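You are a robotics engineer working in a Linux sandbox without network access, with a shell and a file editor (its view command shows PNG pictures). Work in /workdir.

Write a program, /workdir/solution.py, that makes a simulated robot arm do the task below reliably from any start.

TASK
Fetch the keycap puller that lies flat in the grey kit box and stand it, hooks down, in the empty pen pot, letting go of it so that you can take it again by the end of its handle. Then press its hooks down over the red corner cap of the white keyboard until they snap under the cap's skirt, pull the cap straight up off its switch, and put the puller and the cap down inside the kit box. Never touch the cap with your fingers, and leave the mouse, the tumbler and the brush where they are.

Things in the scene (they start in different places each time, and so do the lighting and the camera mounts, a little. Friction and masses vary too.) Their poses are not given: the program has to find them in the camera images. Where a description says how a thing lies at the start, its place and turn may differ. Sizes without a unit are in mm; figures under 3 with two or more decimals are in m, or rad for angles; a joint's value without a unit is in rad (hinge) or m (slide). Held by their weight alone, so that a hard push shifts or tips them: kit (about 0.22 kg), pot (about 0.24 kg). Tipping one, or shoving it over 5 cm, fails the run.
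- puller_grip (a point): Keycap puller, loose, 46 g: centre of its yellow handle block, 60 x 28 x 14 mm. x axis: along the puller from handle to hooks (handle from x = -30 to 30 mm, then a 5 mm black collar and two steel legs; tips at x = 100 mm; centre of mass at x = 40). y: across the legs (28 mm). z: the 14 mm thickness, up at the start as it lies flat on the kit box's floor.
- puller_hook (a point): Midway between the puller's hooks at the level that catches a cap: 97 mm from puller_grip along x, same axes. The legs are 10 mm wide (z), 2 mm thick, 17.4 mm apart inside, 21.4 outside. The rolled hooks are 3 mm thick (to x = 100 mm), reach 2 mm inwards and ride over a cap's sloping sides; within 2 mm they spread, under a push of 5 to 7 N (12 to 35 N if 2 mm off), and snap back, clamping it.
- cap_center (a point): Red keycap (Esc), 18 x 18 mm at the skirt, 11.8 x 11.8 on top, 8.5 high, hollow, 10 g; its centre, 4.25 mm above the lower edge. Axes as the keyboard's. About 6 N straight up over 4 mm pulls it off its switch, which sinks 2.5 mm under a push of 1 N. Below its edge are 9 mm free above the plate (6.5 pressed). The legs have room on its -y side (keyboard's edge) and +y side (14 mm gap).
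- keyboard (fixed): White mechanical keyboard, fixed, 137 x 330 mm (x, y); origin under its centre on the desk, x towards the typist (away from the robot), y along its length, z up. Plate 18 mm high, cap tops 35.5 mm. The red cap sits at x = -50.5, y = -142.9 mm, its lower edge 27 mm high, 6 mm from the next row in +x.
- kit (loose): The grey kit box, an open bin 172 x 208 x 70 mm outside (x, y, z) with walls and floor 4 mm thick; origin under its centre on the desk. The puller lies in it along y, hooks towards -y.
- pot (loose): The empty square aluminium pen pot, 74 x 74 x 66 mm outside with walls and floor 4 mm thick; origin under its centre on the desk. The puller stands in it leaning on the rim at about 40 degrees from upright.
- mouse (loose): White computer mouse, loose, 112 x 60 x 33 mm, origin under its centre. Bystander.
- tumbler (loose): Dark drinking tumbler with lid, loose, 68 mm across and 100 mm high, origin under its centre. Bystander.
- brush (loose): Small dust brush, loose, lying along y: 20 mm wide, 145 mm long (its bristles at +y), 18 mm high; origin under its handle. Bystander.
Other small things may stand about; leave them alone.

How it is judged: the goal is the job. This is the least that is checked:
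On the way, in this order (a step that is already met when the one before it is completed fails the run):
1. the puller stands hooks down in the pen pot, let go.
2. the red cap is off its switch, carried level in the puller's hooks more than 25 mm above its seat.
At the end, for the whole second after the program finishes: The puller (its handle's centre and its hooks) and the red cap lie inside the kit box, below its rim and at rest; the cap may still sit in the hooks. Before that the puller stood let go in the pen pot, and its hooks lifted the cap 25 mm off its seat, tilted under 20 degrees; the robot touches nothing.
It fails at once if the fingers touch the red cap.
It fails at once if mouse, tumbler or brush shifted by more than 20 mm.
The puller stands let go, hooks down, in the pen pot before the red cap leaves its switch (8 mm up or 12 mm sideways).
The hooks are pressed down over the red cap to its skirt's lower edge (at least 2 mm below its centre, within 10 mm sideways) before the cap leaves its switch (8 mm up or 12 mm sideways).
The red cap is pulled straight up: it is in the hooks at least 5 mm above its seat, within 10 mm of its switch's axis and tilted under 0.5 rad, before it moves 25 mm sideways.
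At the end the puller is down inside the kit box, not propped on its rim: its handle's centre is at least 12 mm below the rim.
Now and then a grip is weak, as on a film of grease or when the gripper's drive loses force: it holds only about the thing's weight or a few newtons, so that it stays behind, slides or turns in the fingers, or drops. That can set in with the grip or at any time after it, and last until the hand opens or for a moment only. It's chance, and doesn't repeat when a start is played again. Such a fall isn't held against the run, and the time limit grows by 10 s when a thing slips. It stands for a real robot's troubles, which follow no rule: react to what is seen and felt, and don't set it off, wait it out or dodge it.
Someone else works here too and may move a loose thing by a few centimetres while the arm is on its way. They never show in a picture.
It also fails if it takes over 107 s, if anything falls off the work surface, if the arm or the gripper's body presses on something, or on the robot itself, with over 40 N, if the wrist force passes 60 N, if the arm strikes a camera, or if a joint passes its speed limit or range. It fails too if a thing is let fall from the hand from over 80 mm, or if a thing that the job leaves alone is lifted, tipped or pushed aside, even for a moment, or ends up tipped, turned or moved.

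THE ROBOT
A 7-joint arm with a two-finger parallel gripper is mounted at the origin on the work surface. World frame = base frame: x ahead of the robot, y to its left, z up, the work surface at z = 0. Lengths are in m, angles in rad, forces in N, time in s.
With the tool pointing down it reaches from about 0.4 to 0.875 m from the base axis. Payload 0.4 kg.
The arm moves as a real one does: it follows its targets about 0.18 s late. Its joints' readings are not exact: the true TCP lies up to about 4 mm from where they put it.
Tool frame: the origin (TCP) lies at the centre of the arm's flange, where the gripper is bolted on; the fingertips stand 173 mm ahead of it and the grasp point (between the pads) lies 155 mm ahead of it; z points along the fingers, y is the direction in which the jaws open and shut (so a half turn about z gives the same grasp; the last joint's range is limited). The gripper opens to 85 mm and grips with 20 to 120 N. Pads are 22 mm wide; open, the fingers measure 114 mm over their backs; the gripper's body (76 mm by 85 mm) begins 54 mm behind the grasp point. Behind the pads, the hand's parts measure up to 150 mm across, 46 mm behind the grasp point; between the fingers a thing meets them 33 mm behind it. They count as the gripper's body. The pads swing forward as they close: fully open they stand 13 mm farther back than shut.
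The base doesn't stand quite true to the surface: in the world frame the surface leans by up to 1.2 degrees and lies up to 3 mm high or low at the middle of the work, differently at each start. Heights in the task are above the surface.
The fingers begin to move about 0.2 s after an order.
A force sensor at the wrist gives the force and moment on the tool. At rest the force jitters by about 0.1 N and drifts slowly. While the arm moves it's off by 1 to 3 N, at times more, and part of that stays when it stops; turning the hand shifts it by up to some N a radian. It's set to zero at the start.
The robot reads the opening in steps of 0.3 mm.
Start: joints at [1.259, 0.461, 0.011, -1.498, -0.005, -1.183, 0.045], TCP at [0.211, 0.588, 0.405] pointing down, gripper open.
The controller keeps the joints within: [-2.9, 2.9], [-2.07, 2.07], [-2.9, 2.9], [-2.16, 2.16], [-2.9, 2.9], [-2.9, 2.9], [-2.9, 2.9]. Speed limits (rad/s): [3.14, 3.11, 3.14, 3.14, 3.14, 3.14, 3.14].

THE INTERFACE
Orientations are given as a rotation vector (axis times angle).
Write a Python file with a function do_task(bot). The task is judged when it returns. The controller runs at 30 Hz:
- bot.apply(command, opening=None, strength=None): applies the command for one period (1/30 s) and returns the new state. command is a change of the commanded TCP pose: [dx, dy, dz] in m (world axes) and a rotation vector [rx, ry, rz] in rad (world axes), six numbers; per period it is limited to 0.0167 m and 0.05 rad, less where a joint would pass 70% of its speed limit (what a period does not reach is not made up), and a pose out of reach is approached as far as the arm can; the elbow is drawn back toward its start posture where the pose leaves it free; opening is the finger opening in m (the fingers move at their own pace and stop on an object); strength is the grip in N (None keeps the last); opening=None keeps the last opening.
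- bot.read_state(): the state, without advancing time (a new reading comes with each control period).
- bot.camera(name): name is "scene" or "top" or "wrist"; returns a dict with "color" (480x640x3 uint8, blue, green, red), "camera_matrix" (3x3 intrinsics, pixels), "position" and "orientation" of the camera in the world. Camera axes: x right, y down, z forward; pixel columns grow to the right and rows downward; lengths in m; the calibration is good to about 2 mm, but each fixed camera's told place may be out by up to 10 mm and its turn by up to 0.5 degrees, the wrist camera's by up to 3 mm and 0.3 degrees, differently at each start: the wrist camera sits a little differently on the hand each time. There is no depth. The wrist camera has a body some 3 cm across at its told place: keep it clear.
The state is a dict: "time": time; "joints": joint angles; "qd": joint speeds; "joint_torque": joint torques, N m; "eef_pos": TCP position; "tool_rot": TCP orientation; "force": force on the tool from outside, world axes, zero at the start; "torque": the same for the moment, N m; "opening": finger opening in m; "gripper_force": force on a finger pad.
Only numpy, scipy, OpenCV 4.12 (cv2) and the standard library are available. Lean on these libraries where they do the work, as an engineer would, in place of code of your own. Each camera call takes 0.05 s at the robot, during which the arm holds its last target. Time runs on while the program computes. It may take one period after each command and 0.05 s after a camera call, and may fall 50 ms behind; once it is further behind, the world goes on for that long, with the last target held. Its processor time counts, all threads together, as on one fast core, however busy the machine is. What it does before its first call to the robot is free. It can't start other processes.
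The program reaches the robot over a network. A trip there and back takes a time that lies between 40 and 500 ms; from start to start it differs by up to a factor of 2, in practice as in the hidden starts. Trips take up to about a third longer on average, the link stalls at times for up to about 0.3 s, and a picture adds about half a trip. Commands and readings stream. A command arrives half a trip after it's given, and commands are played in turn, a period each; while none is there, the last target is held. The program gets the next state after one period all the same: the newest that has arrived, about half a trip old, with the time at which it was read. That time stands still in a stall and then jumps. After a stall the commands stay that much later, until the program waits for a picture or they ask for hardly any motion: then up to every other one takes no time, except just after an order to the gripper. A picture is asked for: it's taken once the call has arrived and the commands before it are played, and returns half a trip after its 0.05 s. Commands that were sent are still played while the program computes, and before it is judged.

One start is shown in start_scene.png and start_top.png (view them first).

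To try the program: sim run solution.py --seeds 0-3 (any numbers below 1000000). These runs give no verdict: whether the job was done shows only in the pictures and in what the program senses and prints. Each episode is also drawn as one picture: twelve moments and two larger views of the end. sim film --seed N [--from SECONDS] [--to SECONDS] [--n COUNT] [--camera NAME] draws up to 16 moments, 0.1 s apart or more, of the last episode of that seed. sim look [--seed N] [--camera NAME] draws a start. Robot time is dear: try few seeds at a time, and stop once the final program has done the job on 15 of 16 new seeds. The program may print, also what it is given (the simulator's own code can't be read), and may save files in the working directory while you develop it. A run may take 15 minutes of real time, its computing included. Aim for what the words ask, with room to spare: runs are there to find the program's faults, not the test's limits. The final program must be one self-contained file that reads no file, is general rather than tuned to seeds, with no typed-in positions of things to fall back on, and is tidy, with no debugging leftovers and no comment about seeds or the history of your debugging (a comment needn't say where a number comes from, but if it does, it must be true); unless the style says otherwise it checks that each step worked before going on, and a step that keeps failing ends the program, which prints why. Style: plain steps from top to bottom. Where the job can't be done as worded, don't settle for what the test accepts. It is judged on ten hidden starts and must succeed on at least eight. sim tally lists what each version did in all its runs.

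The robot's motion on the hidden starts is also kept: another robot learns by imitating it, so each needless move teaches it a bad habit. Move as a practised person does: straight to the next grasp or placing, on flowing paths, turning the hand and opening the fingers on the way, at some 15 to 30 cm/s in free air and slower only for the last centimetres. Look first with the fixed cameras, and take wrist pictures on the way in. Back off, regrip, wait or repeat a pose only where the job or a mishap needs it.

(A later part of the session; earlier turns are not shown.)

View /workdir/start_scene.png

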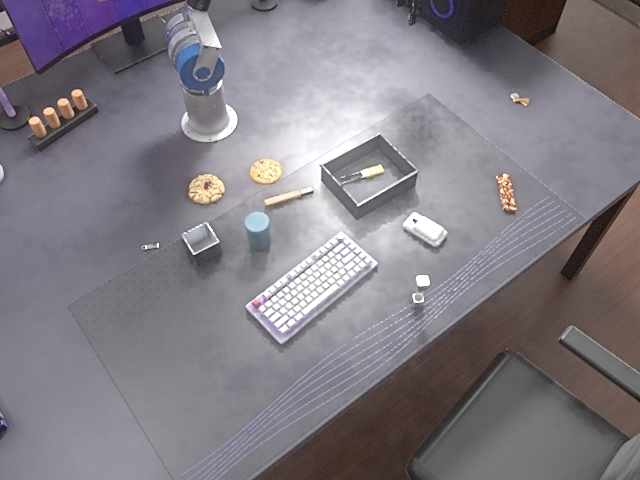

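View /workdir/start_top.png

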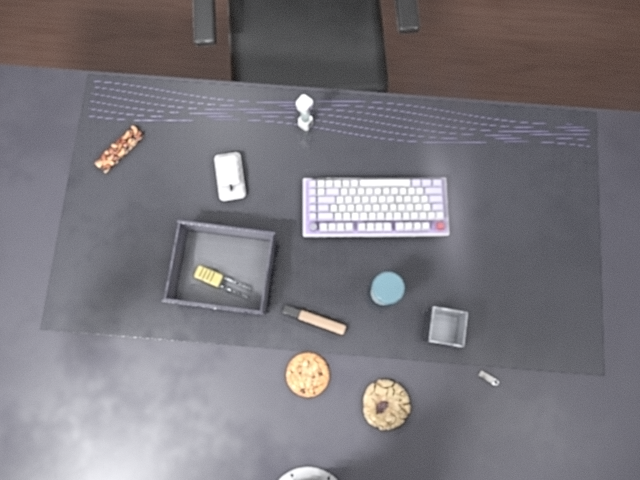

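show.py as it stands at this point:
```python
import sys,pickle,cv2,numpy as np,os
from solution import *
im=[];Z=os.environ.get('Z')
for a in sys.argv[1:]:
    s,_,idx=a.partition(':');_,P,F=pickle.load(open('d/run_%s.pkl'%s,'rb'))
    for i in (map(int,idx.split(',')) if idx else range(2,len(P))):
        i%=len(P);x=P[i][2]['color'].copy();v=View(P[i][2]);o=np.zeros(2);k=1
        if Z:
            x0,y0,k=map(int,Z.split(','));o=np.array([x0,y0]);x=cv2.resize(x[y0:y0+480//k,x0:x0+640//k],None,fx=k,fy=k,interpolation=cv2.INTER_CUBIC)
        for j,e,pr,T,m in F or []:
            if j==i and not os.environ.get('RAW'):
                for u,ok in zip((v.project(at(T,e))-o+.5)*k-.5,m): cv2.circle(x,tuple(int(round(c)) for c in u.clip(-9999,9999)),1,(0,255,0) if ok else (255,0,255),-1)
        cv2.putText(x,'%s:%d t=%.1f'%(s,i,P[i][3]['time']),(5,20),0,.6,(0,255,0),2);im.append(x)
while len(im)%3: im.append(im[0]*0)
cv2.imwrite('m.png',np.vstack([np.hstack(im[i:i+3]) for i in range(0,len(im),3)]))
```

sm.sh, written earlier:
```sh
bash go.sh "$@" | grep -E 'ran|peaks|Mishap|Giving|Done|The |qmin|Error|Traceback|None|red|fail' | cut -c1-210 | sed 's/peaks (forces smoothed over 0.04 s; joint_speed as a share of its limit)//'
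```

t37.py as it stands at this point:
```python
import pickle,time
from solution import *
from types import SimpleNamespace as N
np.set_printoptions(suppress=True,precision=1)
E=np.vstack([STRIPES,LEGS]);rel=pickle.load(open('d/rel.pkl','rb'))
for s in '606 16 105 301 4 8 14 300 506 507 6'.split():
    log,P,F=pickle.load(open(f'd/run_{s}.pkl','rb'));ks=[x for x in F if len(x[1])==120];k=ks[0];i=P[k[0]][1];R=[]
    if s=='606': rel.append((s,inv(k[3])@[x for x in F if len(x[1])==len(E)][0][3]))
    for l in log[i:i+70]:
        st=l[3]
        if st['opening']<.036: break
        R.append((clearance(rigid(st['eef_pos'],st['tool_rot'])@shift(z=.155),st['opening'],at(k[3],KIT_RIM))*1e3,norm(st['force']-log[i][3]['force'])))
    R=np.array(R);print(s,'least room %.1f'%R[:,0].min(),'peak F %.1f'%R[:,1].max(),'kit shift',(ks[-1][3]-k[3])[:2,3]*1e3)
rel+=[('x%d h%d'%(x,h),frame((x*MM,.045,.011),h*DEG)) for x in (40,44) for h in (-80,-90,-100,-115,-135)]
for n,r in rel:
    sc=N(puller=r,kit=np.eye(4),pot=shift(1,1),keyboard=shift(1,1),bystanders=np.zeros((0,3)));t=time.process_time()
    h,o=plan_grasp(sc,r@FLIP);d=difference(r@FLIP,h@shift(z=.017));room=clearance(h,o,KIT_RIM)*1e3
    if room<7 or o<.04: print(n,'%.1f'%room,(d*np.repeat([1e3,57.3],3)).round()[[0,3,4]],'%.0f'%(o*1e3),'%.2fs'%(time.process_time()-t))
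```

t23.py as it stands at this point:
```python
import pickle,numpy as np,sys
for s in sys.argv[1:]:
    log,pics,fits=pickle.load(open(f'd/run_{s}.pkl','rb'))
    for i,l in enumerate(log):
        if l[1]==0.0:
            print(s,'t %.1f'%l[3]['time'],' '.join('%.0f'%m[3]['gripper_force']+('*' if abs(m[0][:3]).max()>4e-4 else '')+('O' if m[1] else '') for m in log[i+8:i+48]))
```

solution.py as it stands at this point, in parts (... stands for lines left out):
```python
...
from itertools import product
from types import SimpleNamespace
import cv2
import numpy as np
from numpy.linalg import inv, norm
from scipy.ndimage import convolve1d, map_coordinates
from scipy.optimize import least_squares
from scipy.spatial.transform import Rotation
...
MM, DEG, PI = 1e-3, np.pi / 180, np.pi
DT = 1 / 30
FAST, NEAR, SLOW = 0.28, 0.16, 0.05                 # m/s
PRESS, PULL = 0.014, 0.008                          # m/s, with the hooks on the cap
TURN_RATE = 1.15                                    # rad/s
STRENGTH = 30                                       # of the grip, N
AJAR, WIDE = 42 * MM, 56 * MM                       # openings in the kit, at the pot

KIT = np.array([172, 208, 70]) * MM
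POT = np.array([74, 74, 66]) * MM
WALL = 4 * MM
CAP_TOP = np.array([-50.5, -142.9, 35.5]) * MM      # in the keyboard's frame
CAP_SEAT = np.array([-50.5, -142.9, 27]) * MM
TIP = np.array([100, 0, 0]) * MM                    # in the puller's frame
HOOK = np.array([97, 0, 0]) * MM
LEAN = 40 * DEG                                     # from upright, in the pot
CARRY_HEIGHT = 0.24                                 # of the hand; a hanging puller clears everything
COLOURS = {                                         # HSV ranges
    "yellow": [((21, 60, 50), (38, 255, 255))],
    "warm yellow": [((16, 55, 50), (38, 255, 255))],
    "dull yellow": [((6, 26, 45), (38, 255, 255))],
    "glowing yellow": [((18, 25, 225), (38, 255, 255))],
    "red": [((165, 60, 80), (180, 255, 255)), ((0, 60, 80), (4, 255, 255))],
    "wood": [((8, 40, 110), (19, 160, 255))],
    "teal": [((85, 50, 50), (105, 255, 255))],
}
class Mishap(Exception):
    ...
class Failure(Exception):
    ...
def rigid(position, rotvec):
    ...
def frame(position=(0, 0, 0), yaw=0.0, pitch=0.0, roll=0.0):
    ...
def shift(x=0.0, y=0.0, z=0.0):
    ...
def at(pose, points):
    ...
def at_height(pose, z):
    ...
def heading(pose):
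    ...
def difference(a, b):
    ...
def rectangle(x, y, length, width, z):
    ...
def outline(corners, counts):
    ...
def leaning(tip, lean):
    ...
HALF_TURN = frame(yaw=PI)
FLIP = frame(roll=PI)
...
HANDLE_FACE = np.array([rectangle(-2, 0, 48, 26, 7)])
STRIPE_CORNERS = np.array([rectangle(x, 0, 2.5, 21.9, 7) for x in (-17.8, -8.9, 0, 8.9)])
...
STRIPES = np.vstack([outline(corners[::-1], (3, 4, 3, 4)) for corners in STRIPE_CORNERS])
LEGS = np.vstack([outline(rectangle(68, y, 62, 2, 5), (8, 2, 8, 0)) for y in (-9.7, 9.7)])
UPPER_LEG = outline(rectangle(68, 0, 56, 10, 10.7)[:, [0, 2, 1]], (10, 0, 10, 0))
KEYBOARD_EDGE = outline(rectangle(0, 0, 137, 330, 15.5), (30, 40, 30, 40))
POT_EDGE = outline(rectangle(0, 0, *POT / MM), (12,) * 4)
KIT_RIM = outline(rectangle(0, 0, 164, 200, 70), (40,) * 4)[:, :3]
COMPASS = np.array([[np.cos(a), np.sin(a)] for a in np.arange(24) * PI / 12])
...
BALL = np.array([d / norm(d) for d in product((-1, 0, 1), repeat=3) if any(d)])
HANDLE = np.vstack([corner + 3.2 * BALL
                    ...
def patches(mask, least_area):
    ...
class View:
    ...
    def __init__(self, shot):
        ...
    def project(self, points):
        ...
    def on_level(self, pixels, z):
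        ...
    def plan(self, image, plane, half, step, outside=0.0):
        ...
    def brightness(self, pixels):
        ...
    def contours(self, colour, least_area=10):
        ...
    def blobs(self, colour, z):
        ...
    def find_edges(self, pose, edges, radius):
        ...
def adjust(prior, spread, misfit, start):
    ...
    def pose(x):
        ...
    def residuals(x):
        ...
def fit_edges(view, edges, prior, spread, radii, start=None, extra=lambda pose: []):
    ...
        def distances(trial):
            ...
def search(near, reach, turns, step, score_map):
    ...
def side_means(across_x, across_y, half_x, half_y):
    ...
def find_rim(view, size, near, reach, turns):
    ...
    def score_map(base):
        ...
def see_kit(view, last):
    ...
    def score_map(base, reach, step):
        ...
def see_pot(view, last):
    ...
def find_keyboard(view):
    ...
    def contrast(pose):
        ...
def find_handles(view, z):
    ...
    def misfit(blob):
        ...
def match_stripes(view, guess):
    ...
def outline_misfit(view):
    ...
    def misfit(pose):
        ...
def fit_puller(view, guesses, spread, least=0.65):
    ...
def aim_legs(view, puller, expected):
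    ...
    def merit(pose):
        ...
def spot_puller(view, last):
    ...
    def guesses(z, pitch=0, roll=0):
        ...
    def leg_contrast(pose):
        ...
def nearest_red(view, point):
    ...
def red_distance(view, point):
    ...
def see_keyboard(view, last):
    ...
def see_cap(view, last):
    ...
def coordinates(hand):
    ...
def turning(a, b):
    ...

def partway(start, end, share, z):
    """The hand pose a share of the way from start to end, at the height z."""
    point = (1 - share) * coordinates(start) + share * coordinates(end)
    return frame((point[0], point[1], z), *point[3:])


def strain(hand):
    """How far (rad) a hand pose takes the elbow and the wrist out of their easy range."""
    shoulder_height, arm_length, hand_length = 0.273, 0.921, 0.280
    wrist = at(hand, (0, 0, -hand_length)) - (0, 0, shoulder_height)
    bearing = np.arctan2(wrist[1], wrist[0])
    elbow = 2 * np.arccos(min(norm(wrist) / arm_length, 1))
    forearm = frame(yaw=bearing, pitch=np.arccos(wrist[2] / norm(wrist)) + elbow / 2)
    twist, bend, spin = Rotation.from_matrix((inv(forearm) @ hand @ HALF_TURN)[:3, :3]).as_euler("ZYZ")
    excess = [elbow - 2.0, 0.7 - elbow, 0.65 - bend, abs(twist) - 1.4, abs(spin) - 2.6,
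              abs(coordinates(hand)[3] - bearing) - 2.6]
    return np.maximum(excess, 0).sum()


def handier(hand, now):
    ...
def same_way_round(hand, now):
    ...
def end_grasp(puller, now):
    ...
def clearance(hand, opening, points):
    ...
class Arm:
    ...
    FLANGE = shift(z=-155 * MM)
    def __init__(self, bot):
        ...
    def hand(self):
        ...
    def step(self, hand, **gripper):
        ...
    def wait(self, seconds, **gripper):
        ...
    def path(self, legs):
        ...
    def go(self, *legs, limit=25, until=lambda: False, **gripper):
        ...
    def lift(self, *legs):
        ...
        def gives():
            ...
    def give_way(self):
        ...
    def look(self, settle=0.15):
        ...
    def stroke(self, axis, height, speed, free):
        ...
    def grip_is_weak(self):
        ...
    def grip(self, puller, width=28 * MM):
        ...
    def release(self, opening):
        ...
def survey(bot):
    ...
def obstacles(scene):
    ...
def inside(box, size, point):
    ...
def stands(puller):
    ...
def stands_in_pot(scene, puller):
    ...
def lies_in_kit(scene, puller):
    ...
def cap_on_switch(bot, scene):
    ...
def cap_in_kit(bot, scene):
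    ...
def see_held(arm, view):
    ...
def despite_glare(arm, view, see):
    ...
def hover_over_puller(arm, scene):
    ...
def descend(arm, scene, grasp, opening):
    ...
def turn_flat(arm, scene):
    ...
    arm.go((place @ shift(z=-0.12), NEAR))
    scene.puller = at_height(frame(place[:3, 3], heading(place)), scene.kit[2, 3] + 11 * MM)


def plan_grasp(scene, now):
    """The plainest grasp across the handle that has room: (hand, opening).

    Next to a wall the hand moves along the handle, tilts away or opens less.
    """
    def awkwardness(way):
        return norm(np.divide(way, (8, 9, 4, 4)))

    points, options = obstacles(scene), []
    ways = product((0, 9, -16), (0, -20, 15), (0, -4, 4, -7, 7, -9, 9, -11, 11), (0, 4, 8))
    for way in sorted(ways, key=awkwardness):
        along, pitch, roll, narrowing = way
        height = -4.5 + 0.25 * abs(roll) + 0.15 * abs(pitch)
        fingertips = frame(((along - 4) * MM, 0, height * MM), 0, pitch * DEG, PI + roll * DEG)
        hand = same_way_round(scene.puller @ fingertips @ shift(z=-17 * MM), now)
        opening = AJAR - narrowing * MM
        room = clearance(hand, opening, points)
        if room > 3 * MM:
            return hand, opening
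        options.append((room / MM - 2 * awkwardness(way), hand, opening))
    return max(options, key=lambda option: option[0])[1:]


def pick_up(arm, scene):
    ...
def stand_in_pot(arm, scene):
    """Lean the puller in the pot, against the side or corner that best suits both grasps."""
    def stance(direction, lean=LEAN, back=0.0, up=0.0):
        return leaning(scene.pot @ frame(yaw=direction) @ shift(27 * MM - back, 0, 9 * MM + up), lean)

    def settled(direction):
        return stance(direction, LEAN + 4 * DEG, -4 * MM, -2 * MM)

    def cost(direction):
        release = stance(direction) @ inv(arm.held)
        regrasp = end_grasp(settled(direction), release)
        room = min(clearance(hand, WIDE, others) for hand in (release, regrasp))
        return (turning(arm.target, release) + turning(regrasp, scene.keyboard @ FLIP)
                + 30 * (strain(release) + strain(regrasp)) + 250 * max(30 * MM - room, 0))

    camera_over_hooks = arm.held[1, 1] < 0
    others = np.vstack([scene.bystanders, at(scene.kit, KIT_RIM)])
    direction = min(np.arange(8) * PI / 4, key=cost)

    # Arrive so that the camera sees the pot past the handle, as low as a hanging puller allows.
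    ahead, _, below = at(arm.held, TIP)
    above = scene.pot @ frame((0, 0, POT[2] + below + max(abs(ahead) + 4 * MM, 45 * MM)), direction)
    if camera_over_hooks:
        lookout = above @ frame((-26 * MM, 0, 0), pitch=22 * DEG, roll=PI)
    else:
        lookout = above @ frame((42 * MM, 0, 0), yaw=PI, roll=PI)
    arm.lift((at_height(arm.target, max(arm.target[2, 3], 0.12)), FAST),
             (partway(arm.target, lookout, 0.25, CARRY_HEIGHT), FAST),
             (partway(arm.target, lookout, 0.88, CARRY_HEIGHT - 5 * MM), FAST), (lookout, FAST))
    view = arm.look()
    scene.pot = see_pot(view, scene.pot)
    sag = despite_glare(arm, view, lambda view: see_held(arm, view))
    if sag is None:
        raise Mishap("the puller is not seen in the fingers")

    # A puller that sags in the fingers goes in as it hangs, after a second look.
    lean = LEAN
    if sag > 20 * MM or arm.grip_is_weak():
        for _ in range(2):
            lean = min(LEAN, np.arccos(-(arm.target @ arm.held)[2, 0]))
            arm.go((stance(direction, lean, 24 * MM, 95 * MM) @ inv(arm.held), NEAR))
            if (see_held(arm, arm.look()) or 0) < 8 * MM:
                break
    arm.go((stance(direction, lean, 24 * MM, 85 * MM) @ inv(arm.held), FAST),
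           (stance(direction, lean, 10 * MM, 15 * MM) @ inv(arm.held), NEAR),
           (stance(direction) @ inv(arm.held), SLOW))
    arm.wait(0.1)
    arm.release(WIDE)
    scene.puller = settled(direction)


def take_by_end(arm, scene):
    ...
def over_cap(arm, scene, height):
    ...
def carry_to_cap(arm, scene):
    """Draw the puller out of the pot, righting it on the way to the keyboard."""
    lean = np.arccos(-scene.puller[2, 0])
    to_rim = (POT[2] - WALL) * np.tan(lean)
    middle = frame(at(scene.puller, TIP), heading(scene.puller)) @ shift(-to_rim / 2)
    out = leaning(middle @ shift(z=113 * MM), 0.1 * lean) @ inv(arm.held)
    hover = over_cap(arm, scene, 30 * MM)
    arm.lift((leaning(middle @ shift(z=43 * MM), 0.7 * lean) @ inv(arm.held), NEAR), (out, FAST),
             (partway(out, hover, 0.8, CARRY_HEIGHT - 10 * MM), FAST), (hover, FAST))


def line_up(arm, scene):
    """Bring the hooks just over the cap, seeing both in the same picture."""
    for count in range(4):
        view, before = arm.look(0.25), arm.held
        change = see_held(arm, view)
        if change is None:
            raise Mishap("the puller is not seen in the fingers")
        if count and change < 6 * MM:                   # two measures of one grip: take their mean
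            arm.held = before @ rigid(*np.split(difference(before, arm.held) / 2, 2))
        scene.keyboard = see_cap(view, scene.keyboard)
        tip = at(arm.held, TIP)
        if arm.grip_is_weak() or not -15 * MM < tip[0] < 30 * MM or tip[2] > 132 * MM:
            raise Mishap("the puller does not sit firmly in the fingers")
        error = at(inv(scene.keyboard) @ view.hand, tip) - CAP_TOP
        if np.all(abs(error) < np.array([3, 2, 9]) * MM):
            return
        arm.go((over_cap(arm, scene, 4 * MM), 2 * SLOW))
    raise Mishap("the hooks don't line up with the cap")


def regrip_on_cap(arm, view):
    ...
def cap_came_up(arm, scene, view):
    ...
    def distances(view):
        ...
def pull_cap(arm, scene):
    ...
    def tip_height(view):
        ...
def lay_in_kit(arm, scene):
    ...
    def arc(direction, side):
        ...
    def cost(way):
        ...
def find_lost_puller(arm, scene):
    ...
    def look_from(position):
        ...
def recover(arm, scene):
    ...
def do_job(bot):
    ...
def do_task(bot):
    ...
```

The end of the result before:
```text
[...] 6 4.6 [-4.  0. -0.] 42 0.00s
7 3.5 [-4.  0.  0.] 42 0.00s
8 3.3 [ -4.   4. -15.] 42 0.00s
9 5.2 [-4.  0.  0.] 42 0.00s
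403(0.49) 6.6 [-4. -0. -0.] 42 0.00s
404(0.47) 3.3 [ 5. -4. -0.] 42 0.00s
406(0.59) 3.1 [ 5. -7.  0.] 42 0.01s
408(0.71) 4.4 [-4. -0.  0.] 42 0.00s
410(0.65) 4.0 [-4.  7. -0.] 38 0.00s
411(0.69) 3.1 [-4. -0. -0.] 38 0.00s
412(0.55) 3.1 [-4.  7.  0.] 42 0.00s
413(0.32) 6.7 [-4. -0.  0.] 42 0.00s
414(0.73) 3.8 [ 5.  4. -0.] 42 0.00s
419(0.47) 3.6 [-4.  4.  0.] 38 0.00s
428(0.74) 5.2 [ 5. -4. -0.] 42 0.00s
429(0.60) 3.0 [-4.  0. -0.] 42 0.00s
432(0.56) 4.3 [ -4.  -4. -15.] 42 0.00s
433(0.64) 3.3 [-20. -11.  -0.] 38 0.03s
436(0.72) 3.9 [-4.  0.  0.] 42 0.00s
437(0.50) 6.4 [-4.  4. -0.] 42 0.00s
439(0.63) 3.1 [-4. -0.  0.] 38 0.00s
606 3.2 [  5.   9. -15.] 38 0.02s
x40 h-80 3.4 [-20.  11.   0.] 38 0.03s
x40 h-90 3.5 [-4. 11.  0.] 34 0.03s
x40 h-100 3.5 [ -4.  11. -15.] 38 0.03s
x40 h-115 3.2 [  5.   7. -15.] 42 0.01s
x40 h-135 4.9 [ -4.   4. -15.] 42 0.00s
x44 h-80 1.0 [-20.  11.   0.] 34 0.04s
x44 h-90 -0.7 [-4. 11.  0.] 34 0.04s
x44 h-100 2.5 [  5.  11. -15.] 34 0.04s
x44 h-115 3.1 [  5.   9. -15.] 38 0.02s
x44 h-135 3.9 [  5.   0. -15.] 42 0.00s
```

```bash
cd /workdir && bash sm.sh 606 16 433 | grep -v '#'; for s in 606 16 433; do grep -E '#2 (grip|open)|#3 (held|puller)' d/out_$s.txt; done; sed -i "s/'606 16 105.*6'.split/'606 16 433'.split/" t37.py; python3 t37.py | head -3
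```

```text
seed 606: ran (34.05 s, 0.94 s of it while the program computed)
  : {'wrist_N': 6.86, 'joint_speed': 0.42}; upsets: ['pot was moved 31 mm at 8.1 s']
    Done: the puller and the red cap lie in the kit box.
    qmin [-1.27  0.22 -0.32 -1.9  -0.54 -1.61 -2.46] qmax [ 1.26  0.97  0.41 -1.34  1.03 -0.29  0.05]
seed 16: ran (34.49 s, 0.97 s of it while the program computed)
  : {'wrist_N': 12.5, 'joint_speed': 0.45}; upsets: ['pot was moved 20 mm at 8.7 s']
    Done: the puller and the red cap lie in the kit box.
    qmin [-1.03  0.3  -0.64 -1.77 -0.68 -1.94 -2.3 ] qmax [ 1.26  1.16  0.37 -0.79  0.83 -0.51  2.01]
seed 433: ran (32.14 s, 0.76 s of it while the program computed)
  : {'wrist_N': 6.7, 'joint_speed': 0.54}
    Done: the puller and the red cap lie in the kit box.
    qmin [-1.05  0.17 -0.65 -2.04 -0.59 -1.39 -2.33] qmax [ 1.26  0.78  0.3  -1.24  0.81 -0.41  0.05]
      4.5 #2 grip [499.7 380.3  33.9] [ 69.  -17.6 171.3]
      5.1 #2 opening 27.0
      9.4 #3 puller [ 547.8 -405.2  139.1] [-123.8  -16.8  -11.8] ['0.93'] of 2
      9.4 #3 held tip [-90.9   1.  -11.6] centre [ 4.7 -2.5 17.6]
      4.3 #2 grip [512.9 472.3  26.5] [  96.5   -0.8 -169.2]
      4.8 #2 opening 27.6
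      9.9 #3 puller [ 463.9 -520.4  168.9] [-99.   -0.8   9.2] ['0.98'] of 8
      9.9 #3 held tip [-95.9  -1.7  12.9] centre [ 4.1 -1.6 14.5]
      4.5 #2 grip [443.1 252.5  20. ] [ 85.8   2.2 169.3]
      5.0 #2 opening 28.1
      8.4 #3 puller [ 397.8 -252.9  186.7] [46.3 22.6 12.1] ['0.91'] of 2
      8.4 #3 held tip [121.6   0.3  15.8] centre [21.6 -2.3 14.3]
606 least room 3.3 peak F 3.3 kit shift [-1.9  1.2]
16 least room 43.0 peak F 1.0 kit shift [1.7 3.2]
433 least room 50.5 peak F 0.5 kit shift [-2.  -1.1]
```

```bash
cd /workdir && sed -i "s/if st\['opening'\]<.036: break/if st['opening']<.031: break/" t37.py; python3 t37.py | head -3; python3 - <<'E'
s=open('solution.py').read()
a='''    ahead, _, below = at(arm.held, TIP)
    above = scene.pot @ frame((0, 0, POT[2] + below + max(abs(ahead) + 4 * MM, 45 * MM)), direction)
'''
b='''    tip, pivot = at(arm.held, TIP), np.array([0, 0, 14 * MM])
    height = max(pivot[2] + norm(tip - pivot) + 5 * MM, tip[2] + 45 * MM)
    above = scene.pot @ frame((0, 0, POT[2] + height), direction)
'''
assert a in s
open('solution.py','w').write(s.replace(a,b))
E
python3 show.py 606:3 16:3 433:3
```

View /workdir/m.png

```text
606 least room 3.3 peak F 3.3 kit shift [-1.9  1.2]
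16 least room 4.0 peak F 2.8 kit shift [1.7 3.2]
433 least room 3.9 peak F 3.3 kit shift [-2.  -1.1]
```

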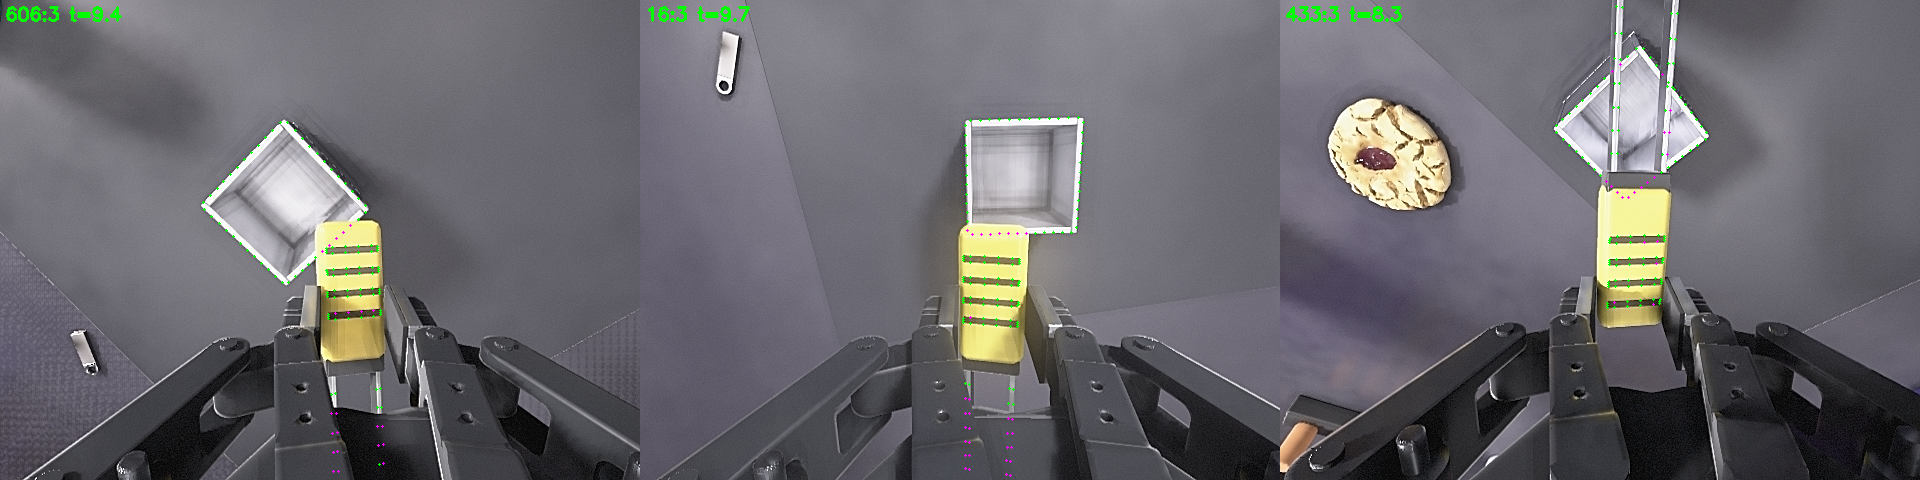

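```bash
cd /workdir && cat > t38.py <<'E'
import pickle,glob,numpy as np,solution as S
from solution import *
from types import SimpleNamespace as N
from multiprocessing import Pool
log,P,_=pickle.load(open('d/run_17.pkl','rb'));shot=P[0][2];st=log[0][3]
class A(Arm):
    def __init__(s): s.target=rigid(st['eef_pos'],st['tool_rot'])@shift(z=.155);s.held=None;s.op=.085;s.rec=[];s.tag=''
    def go(s,*legs,opening=None,**k):
        s.op=opening or s.op
        for h in list(s.path(legs)): s.rec.append((s.tag,h,s.op,s.held));s.target=h
        return True
    def lift(s,*l): s.go(*l)
    def look(s,*a): return N(hand=s.target)
    def wait(s,*a,**k): pass
    def grip(s,p): s.held=inv(s.target)@p;s.op=.028
    def release(s,o): s.held=None;s.op=o
    def grip_is_weak(s): return False
def one(f):
    rng=np.random.default_rng(int(f[-7:-4]))
    sc=survey(N(camera=lambda n:dict(shot,color=cv2.imread(f))));sc.kit=at_height(sc.kit,0);r=inv(sc.kit)@sc.puller
    true=sc.puller@HALF_TURN if norm(at(r,TIP)[:2])>norm(at(r@HALF_TURN,TIP)[:2]) else sc.puller
    a=rng.uniform(0,7);pot=shift(.03*np.cos(a),.03*np.sin(a))@at_height(sc.pot,0)
    S.spot_puller=lambda v,l:true;S.see_kit=lambda v,l:l;S.see_pot=lambda v,l:pot;S.see_held=lambda a,v:0;S.fit_puller=lambda v,g,*a,**k:g[0];S.red_distance=lambda *a:0
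    arm=A()
    for fn in (pick_up,stand_in_pot,take_by_end,carry_to_cap,lay_in_kit): arm.tag=fn.__name__[:5];fn(arm,sc)
    G=dict(by=sc.bystanders,pot=at(pot,POT_EDGE[:,:3]),kit=at(sc.kit,KIT_RIM),kbd=at(sc.keyboard,KEYBOARD_EDGE[:,:3]+(0,0,.02)));o=f[-7:-4]
    for n,p in G.items(): o+=' %s %5.1f %s'%(n,*min((clearance(h,op,p)*1e3,t) for t,h,op,_ in arm.rec[::2]))
    o+=' tip-by %.0f %s'%min((norm(sc.bystanders-at(h@hd,TIP),axis=1).min()*1e3,t) for t,h,op,hd in arm.rec if hd is not None)
    return o+' strain %.2f %s'%max((strain(h),t) for t,h,op,_ in arm.rec[::3])
if __name__=='__main__': print('\n'.join(Pool(4).map(one,sorted(glob.glob('d/looks/top_*.png')))))
E
python3 t38.py 2>&1 | grep -v -i gimbal
```

```text
400 by  11.7 take_ pot   8.5 take_ kit  10.5 lay_i kbd  81.8 stand tip-by 61 stand strain 0.15 take_
401 by  66.4 pick_ pot   2.5 take_ kit   9.8 pick_ kbd  70.2 stand tip-by 62 lay_i strain 0.44 pick_
402 by  22.7 stand pot   2.8 take_ kit   8.6 pick_ kbd 128.1 carry tip-by 42 stand strain 0.00 take_
403 by   3.5 stand pot   2.5 take_ kit   6.4 pick_ kbd  65.3 stand tip-by 20 carry strain 0.06 carry
404 by 114.9 stand pot   2.5 take_ kit   4.6 pick_ kbd 128.1 carry tip-by 113 stand strain 0.00 take_
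405 by 112.9 take_ pot   2.8 take_ kit  10.5 lay_i kbd  63.4 take_ tip-by 97 lay_i strain 0.00 take_
406 by  76.8 take_ pot   1.7 take_ kit   3.1 pick_ kbd  78.5 take_ tip-by 160 stand strain 0.00 take_
407 by  19.8 take_ pot   2.8 take_ kit  10.5 lay_i kbd  34.2 take_ tip-by 73 carry strain 0.00 take_
408 by  50.6 stand pot   2.8 take_ kit   4.4 pick_ kbd 128.1 carry tip-by 38 stand strain 0.00 take_
409 by  85.5 take_ pot   2.8 take_ kit  10.5 lay_i kbd  55.7 take_ tip-by 45 lay_i strain 0.10 pick_
410 by  46.7 stand pot   6.8 take_ kit   4.0 pick_ kbd  67.4 stand tip-by 64 lay_i strain 0.00 take_
411 by  71.1 take_ pot   8.6 take_ kit   3.1 pick_ kbd  82.8 take_ tip-by 103 lay_i strain 0.00 take_
412 by  57.9 stand pot   6.9 take_ kit   3.1 pick_ kbd  65.5 stand tip-by 52 lay_i strain 0.06 pick_
413 by  67.3 take_ pot   2.5 take_ kit   4.5 pick_ kbd  76.1 stand tip-by 94 stand strain 0.00 take_
414 by  73.5 carry pot   1.8 stand kit   3.8 pick_ kbd 124.0 pick_ tip-by 54 lay_i strain 0.05 stand
415 by  93.7 carry pot   8.5 take_ kit  10.5 lay_i kbd  91.1 take_ tip-by 87 lay_i strain 0.00 take_
416 by 104.7 take_ pot   2.8 take_ kit   7.9 pick_ kbd  64.3 take_ tip-by 92 stand strain 0.02 stand
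417 by 108.5 carry pot   2.5 take_ kit  10.5 lay_i kbd  64.2 stand tip-by 104 lay_i strain 0.11 pick_
418 by  53.4 take_ pot   2.8 take_ kit  10.5 lay_i kbd  63.4 take_ tip-by 57 carry strain 0.26 pick_
419 by 122.8 stand pot   2.5 take_ kit   5.7 pick_ kbd  72.2 lay_i tip-by 125 carry strain 0.00 take_
420 by  79.5 carry pot   2.8 take_ kit  10.5 lay_i kbd  63.6 take_ tip-by 61 carry strain 0.00 take_
421 by  97.0 take_ pot   2.8 take_ kit   7.5 pick_ kbd  63.7 take_ tip-by 123 carry strain 0.03 lay_i
422 by  41.3 take_ pot   2.8 take_ kit   9.2 pick_ kbd 108.7 take_ tip-by 113 carry strain 0.00 take_
423 by  36.3 take_ pot   2.8 take_ kit   7.5 pick_ kbd  81.3 take_ tip-by 114 carry strain 0.03 stand
424 by 118.0 stand pot   2.8 take_ kit  10.5 lay_i kbd  55.5 take_ tip-by 72 lay_i strain 0.15 pick_
425 by  30.7 stand pot   8.6 take_ kit   9.8 pick_ kbd 128.1 carry tip-by 32 stand strain 0.00 take_
426 by  70.7 take_ pot   2.8 take_ kit   8.4 pick_ kbd  63.5 take_ tip-by 68 lay_i strain 0.00 take_
427 by  30.2 stand pot   2.5 take_ kit   7.5 pick_ kbd  89.4 lay_i tip-by 39 carry strain 0.02 take_
428 by 114.4 stand pot   2.2 take_ kit   5.2 pick_ kbd 128.1 carry tip-by 108 carry strain 0.04 lay_i
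429 by   2.9 stand pot   2.5 take_ kit   3.0 pick_ kbd  99.6 stand tip-by 38 stand strain 0.03 take_
430 by  79.4 stand pot   2.8 take_ kit   7.4 pick_ kbd 128.1 carry tip-by 52 lay_i strain 0.04 stand
431 by  21.2 stand pot   2.8 take_ kit  10.5 lay_i kbd 128.1 carry tip-by 18 carry strain 0.09 stand
432 by 117.0 stand pot   7.9 take_ kit   4.3 pick_ kbd 128.1 carry tip-by 105 lay_i strain 0.03 stand
433 by  12.0 stand pot   2.5 take_ kit   3.3 pick_ kbd 128.1 carry tip-by 36 stand strain 0.33 pick_
434 by 118.2 stand pot   8.5 take_ kit  10.5 lay_i kbd  87.4 take_ tip-by 124 carry strain 0.00 take_
435 by 106.2 lay_i pot   2.5 take_ kit   7.5 pick_ kbd 128.1 carry tip-by 125 stand strain 0.00 take_
436 by  65.1 take_ pot   2.8 take_ kit   3.9 pick_ kbd  99.4 take_ tip-by 84 lay_i strain 0.03 stand
437 by 109.2 carry pot   2.8 take_ kit   6.5 pick_ kbd  33.3 take_ tip-by 59 lay_i strain 0.02 pick_
438 by  81.0 carry pot   2.5 take_ kit  10.5 lay_i kbd  99.1 lay_i tip-by 33 carry strain 0.00 take_
439 by  65.3 take_ pot   2.8 take_ kit   3.1 pick_ kbd  47.6 take_ tip-by 107 stand strain 0.00 take_
```

```bash
cd /workdir && python3 - <<'E'
s=open('solution.py').read()
def rep(a,b,n=1):
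    global s
    assert s.count(a)==n,(a,s.count(a))
    s=s.replace(a,b)
rep('''    direction = min(np.arange(8) * PI / 4, key=cost)
''','''    directions = np.arange(8) * PI / 4
    direction = min(directions, key=cost)
''')
rep('''        raise Mishap("the puller is not seen in the fingers")

    # A puller that sags''','''        raise Mishap("the puller is not seen in the fingers")
    if room(direction) < 20 * MM:                       # the pot was moved towards something
        direction = min(directions, key=cost)

    # A puller that sags''')
rep('''    def cost(direction):
        release = stance(direction) @ inv(arm.held)
        regrasp = end_grasp(settled(direction), release)
        room = min(clearance(hand, WIDE, others) for hand in (release, regrasp))
''','''    def grasps(direction):
        release = stance(direction) @ inv(arm.held)
        return release, end_grasp(settled(direction), release)

    def room(direction):
        return min(clearance(hand, WIDE, others) for hand in grasps(direction))

    def cost(direction):
        release, regrasp = grasps(direction)
''')
rep('250 * max(30 * MM - room, 0))','250 * max(35 * MM - room(direction), 0))')
rep('shift(z=113 * MM)','shift(z=0.125)')
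rep('partway(out, hover, 0.8, CARRY_HEIGHT - 10 * MM)','partway(out, hover, 0.8, CARRY_HEIGHT + 5 * MM)')
open('solution.py','w').write(s)
t=open('t38.py').read()
t=t.replace("    return o+' strain","    w=max(arm.rec[::3],key=lambda r:strain(r[1]))[1];c=coordinates(w);o+=' [r %.2f z %.2f yaw-b %.2f p %.2f r %.2f]'%(norm(c[:2]),c[2],c[3]-np.arctan2(c[1],c[0]),c[4],c[5]-PI)\n    return o+' strain")
open('t38.py','w').write(t)
E
python3 t38.py 2>&1 | grep -v -i gimbal | awk '$3<30 || $15<35 || $(NF-1)>0.1'; awk 'length>110' solution.py
```

```text
400 by   1.6 stand pot   2.5 take_ kit  10.5 lay_i kbd 117.3 stand tip-by 49 carry [r 0.62 z 0.25 yaw-b -0.00 p 0.00 r 0.00] strain 0.00 take_
401 by  66.4 pick_ pot   2.5 take_ kit   9.8 pick_ kbd  70.2 stand tip-by 62 lay_i [r 0.38 z 0.02 yaw-b 1.00 p 0.00 r 0.00] strain 0.44 pick_
402 by  22.7 stand pot   2.8 take_ kit   8.6 pick_ kbd 128.1 carry tip-by 42 stand [r 0.62 z 0.25 yaw-b 0.00 p 0.00 r 0.00] strain 0.00 take_
403 by  10.5 stand pot   8.5 take_ kit   6.4 pick_ kbd  73.0 stand tip-by 30 carry [r 0.54 z 0.10 yaw-b 1.97 p 0.87 r 0.00] strain 0.01 take_
407 by  19.8 take_ pot   2.8 take_ kit  10.5 lay_i kbd  34.2 take_ tip-by 73 carry [r 0.62 z 0.25 yaw-b 0.00 p 0.00 r 0.00] strain 0.00 take_
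417 by 108.6 carry pot   2.5 take_ kit  10.5 lay_i kbd  64.2 stand tip-by 104 lay_i [r 0.47 z 0.02 yaw-b 0.91 p -0.00 r 0.00] strain 0.11 pick_
418 by  53.4 take_ pot   2.8 take_ kit  10.5 lay_i kbd  63.4 take_ tip-by 63 carry [r 0.43 z 0.02 yaw-b 1.17 p -0.00 r 0.00] strain 0.26 pick_
424 by 118.0 stand pot   2.8 take_ kit  10.5 lay_i kbd  55.5 take_ tip-by 72 lay_i [r 0.46 z 0.02 yaw-b 1.04 p 0.00 r 0.00] strain 0.15 pick_
425 by  30.7 stand pot   8.6 take_ kit   9.8 pick_ kbd 128.1 carry tip-by 32 stand [r 0.62 z 0.25 yaw-b -0.00 p 0.00 r 0.00] strain 0.00 take_
429 by   2.9 stand pot   2.5 take_ kit   3.0 pick_ kbd  99.6 stand tip-by 38 stand [r 0.47 z 0.12 yaw-b 1.67 p 0.37 r 0.00] strain 0.03 take_
431 by  21.2 stand pot   2.8 take_ kit  10.5 lay_i kbd 128.1 carry tip-by 30 stand [r 0.39 z 0.24 yaw-b -0.32 p -0.00 r 0.00] strain 0.09 stand
433 by  12.0 stand pot   2.5 take_ kit   3.3 pick_ kbd 128.1 carry tip-by 36 stand [r 0.50 z 0.03 yaw-b 1.01 p 0.00 r -0.19] strain 0.33 pick_
```

```bash
cd /workdir && cat > t39.py <<'E'
import pickle,glob,numpy as np
from solution import *
R=[]
for s in '7 5 300 433 507 14 17 2 16'.split():
    log,_,_=pickle.load(open(f'd/run_{s}.pkl','rb'))
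    for l in log[::3]:
        st=l[3];h=rigid(st['eef_pos'],st['tool_rot'])@shift(z=.155);w=at(h,(0,0,-.28))-(0,0,.273)
        b=np.arctan2(w[1],w[0]);e=2*np.arccos(norm(w)/.921);fa=frame(yaw=b,pitch=np.arccos(w[2]/norm(w))+e/2)
        R.append((norm(w),e,-st['joints'][3],h[2,3],np.arccos(fa[:3,2]@h[:3,2]),-st['joints'][5]))
R=np.array(R);R=R[R[:,0].argsort()];print(R[:120:12].round(3));print(R[R[:,4].argsort()][:60:10].round(2))
E
python3 t39.py; python3 - <<'E'
t=open('/workdir/t38.py').read()
t=t.replace("    w=max(arm.rec[::3]","    i=np.argmin([clearance(h,op,sc.bystanders) for t,h,op,_ in arm.rec]);h=arm.rec[i][1];j=np.argmin([clearance(h,arm.rec[i][2],[p]) for p in sc.bystanders]);o+=' {%s hand-pot %s pt %d local %s}'%(arm.rec[i][3] is None,((h-pot)[:3,3]*1e3).round(),j,(at(inv(h),sc.bystanders[j])*1e3).round())\n    w=max(arm.rec[::3]").replace("sorted(glob.glob('d/looks/top_*.png'))","['d/looks/top_%d.png'%n for n in (400,403,429,433)]")
exec(t)
E
```

```text
[[0.442 2.141 2.066 0.239 1.053 0.99 ]
 [0.448 2.125 2.04  0.239 1.056 0.995]
 [0.452 2.117 2.062 0.24  1.042 0.982]
 [0.456 2.106 2.056 0.132 0.826 0.777]
 [0.464 2.086 2.04  0.03  0.635 0.598]
 [0.465 2.083 2.038 0.034 0.64  0.602]
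 [0.47  2.071 2.022 0.238 1.152 1.081]
 [0.475 2.058 2.036 0.021 0.489 0.409]
 [0.476 2.054 2.034 0.036 0.52  0.442]
 [0.481 2.043 1.941 0.238 1.064 1.017]]
[[0.47 2.06 2.04 0.02 0.49 0.41]
 [0.47 2.06 2.04 0.03 0.51 0.43]
 [0.48 2.05 2.03 0.06 0.59 0.51]
 [0.48 2.04 2.05 0.02 0.6  0.54]
 [0.45 2.12 2.07 0.03 0.62 0.58]
 [0.48 2.03 2.04 0.03 0.63 0.57]]
400 by   1.6 stand pot   2.5 take_ kit  10.5 lay_i kbd 117.3 stand tip-by 49 carry {False hand-pot [-15. -26.  97.] pt 71 local [  83.   -8. -104.]} [r 0.62 z 0.25 yaw-b -0.00 p 0.00 r 0.00] strain 0.00 take_
403 by  10.5 stand pot   8.5 take_ kit   6.4 pick_ kbd  73.0 stand tip-by 30 carry {False hand-pot [ -5. -30.  97.] pt 8 local [  94.   10. -117.]} [r 0.54 z 0.10 yaw-b 1.97 p 0.87 r 0.00] strain 0.01 take_
429 by   2.9 stand pot   2.5 take_ kit   3.0 pick_ kbd  99.6 stand tip-by 38 stand {False hand-pot [-18. -24.  97.] pt 59 local [  82.   -7. -103.]} [r 0.47 z 0.12 yaw-b 1.67 p 0.37 r 0.00] strain 0.03 take_
433 by  12.0 stand pot   2.5 take_ kit   3.3 pick_ kbd 128.1 carry tip-by 36 stand {False hand-pot [-28. -27. 111.] pt 38 local [ 95.  -3. -99.]} [r 0.50 z 0.03 yaw-b 1.01 p 0.00 r -0.19] strain 0.33 pick_
```

```bash
cd /workdir && python3 - <<'E'
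s=open('solution.py').read()
def rep(a,b,n=1):
    global s
    assert s.count(a)==n,(a,s.count(a))
    s=s.replace(a,b)
rep('''        release, regrasp = grasps(direction)
''','''        release, regrasp = grasps(direction)
        crowding = np.interp(room(direction) / MM, (-20, 12, 35), (100, 5, 0))
''')
rep('250 * max(35 * MM - room(direction), 0))','crowding)')
rep('''def strain(hand):
    """How far (rad) a hand pose takes the elbow and the wrist out of their easy range."""
    shoulder_height, arm_length, hand_length = 0.273, 0.921, 0.280
    wrist = at(hand, (0, 0, -hand_length)) - (0, 0, shoulder_height)
    bearing = np.arctan2(wrist[1], wrist[0])
    elbow = 2 * np.arccos(min(norm(wrist) / arm_length, 1))
''','''def shoulder_to_wrist(hand):
    return at(hand, (0, 0, -HAND_LENGTH)) - (0, 0, SHOULDER_HEIGHT)


def strain(hand):
    """How far (rad) a hand pose takes the elbow and the wrist out of their easy range."""
    wrist = shoulder_to_wrist(hand)
    bearing = np.arctan2(wrist[1], wrist[0])
    elbow = 2 * np.arccos(min(norm(wrist) / ARM_STRETCHED, 1))
''')
rep('''
KIT = np.array([172''','''SHOULDER_HEIGHT, HAND_LENGTH = 0.273, 0.280
ARM_FOLDED, ARM_STRETCHED = 0.432, 0.921            # from shoulder to wrist

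KIT = np.array([172''')
rep('''        room = clearance(hand, opening, points)
''','''        room = min(clearance(hand, opening, points), norm(shoulder_to_wrist(hand)) - ARM_FOLDED)
''')
rep('Next to a wall the hand moves','Next to a wall, or close to the base, the hand moves')
open('solution.py','w').write(s)
E
python3 t38.py 2>&1 | grep -v -i gimbal | awk '$3<30 || $15<35 || $(NF-1)>0.1'; awk 'length>110' solution.py
```

```text
400 by  11.7 take_ pot   8.5 take_ kit  10.5 lay_i kbd  81.8 stand tip-by 61 stand [r 0.51 z 0.10 yaw-b 0.98 p -0.70 r 0.00] strain 0.15 take_
401 by  66.1 pick_ pot   2.5 take_ kit  10.5 lay_i kbd  42.5 stand tip-by 62 lay_i [r 0.37 z 0.13 yaw-b 1.04 p 0.00 r 0.00] strain 0.26 pick_
402 by  22.7 stand pot   2.8 take_ kit   8.6 pick_ kbd 128.1 carry tip-by 42 stand [r 0.62 z 0.25 yaw-b 0.00 p 0.00 r 0.00] strain 0.00 take_
403 by  10.5 stand pot   8.5 take_ kit   6.4 pick_ kbd  73.0 stand tip-by 30 carry [r 0.54 z 0.10 yaw-b 1.97 p 0.87 r 0.00] strain 0.01 take_
407 by  19.8 take_ pot   2.8 take_ kit  10.5 lay_i kbd  34.2 take_ tip-by 73 carry [r 0.62 z 0.25 yaw-b 0.00 p 0.00 r 0.00] strain 0.00 take_
417 by 108.6 carry pot   2.5 take_ kit  10.5 lay_i kbd  64.2 stand tip-by 104 lay_i [r 0.47 z 0.02 yaw-b 0.91 p -0.00 r 0.00] strain 0.11 pick_
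418 by  53.4 take_ pot   2.8 take_ kit  10.5 lay_i kbd  63.4 take_ tip-by 63 carry [r 0.42 z 0.13 yaw-b 1.22 p 0.00 r 0.00] strain 0.14 pick_
424 by 118.0 stand pot   2.8 take_ kit  10.5 lay_i kbd  55.5 take_ tip-by 72 lay_i [r 0.46 z 0.02 yaw-b 1.04 p 0.00 r 0.00] strain 0.15 pick_
425 by  30.7 stand pot   8.6 take_ kit   9.8 pick_ kbd 128.1 carry tip-by 32 stand [r 0.62 z 0.25 yaw-b -0.00 p 0.00 r 0.00] strain 0.00 take_
429 by  33.2 take_ pot   8.5 take_ kit   3.0 pick_ kbd  80.5 stand tip-by 69 stand [r 0.43 z 0.10 yaw-b 0.90 p -0.70 r 0.00] strain 0.36 take_
431 by  21.2 stand pot   2.8 take_ kit  10.5 lay_i kbd 128.1 carry tip-by 30 stand [r 0.39 z 0.24 yaw-b -0.32 p -0.00 r 0.00] strain 0.09 stand
433 by  12.0 stand pot   2.5 take_ kit   3.3 pick_ kbd 128.1 carry tip-by 36 stand [r 0.50 z 0.03 yaw-b 1.01 p 0.00 r -0.19] strain 0.33 pick_
```

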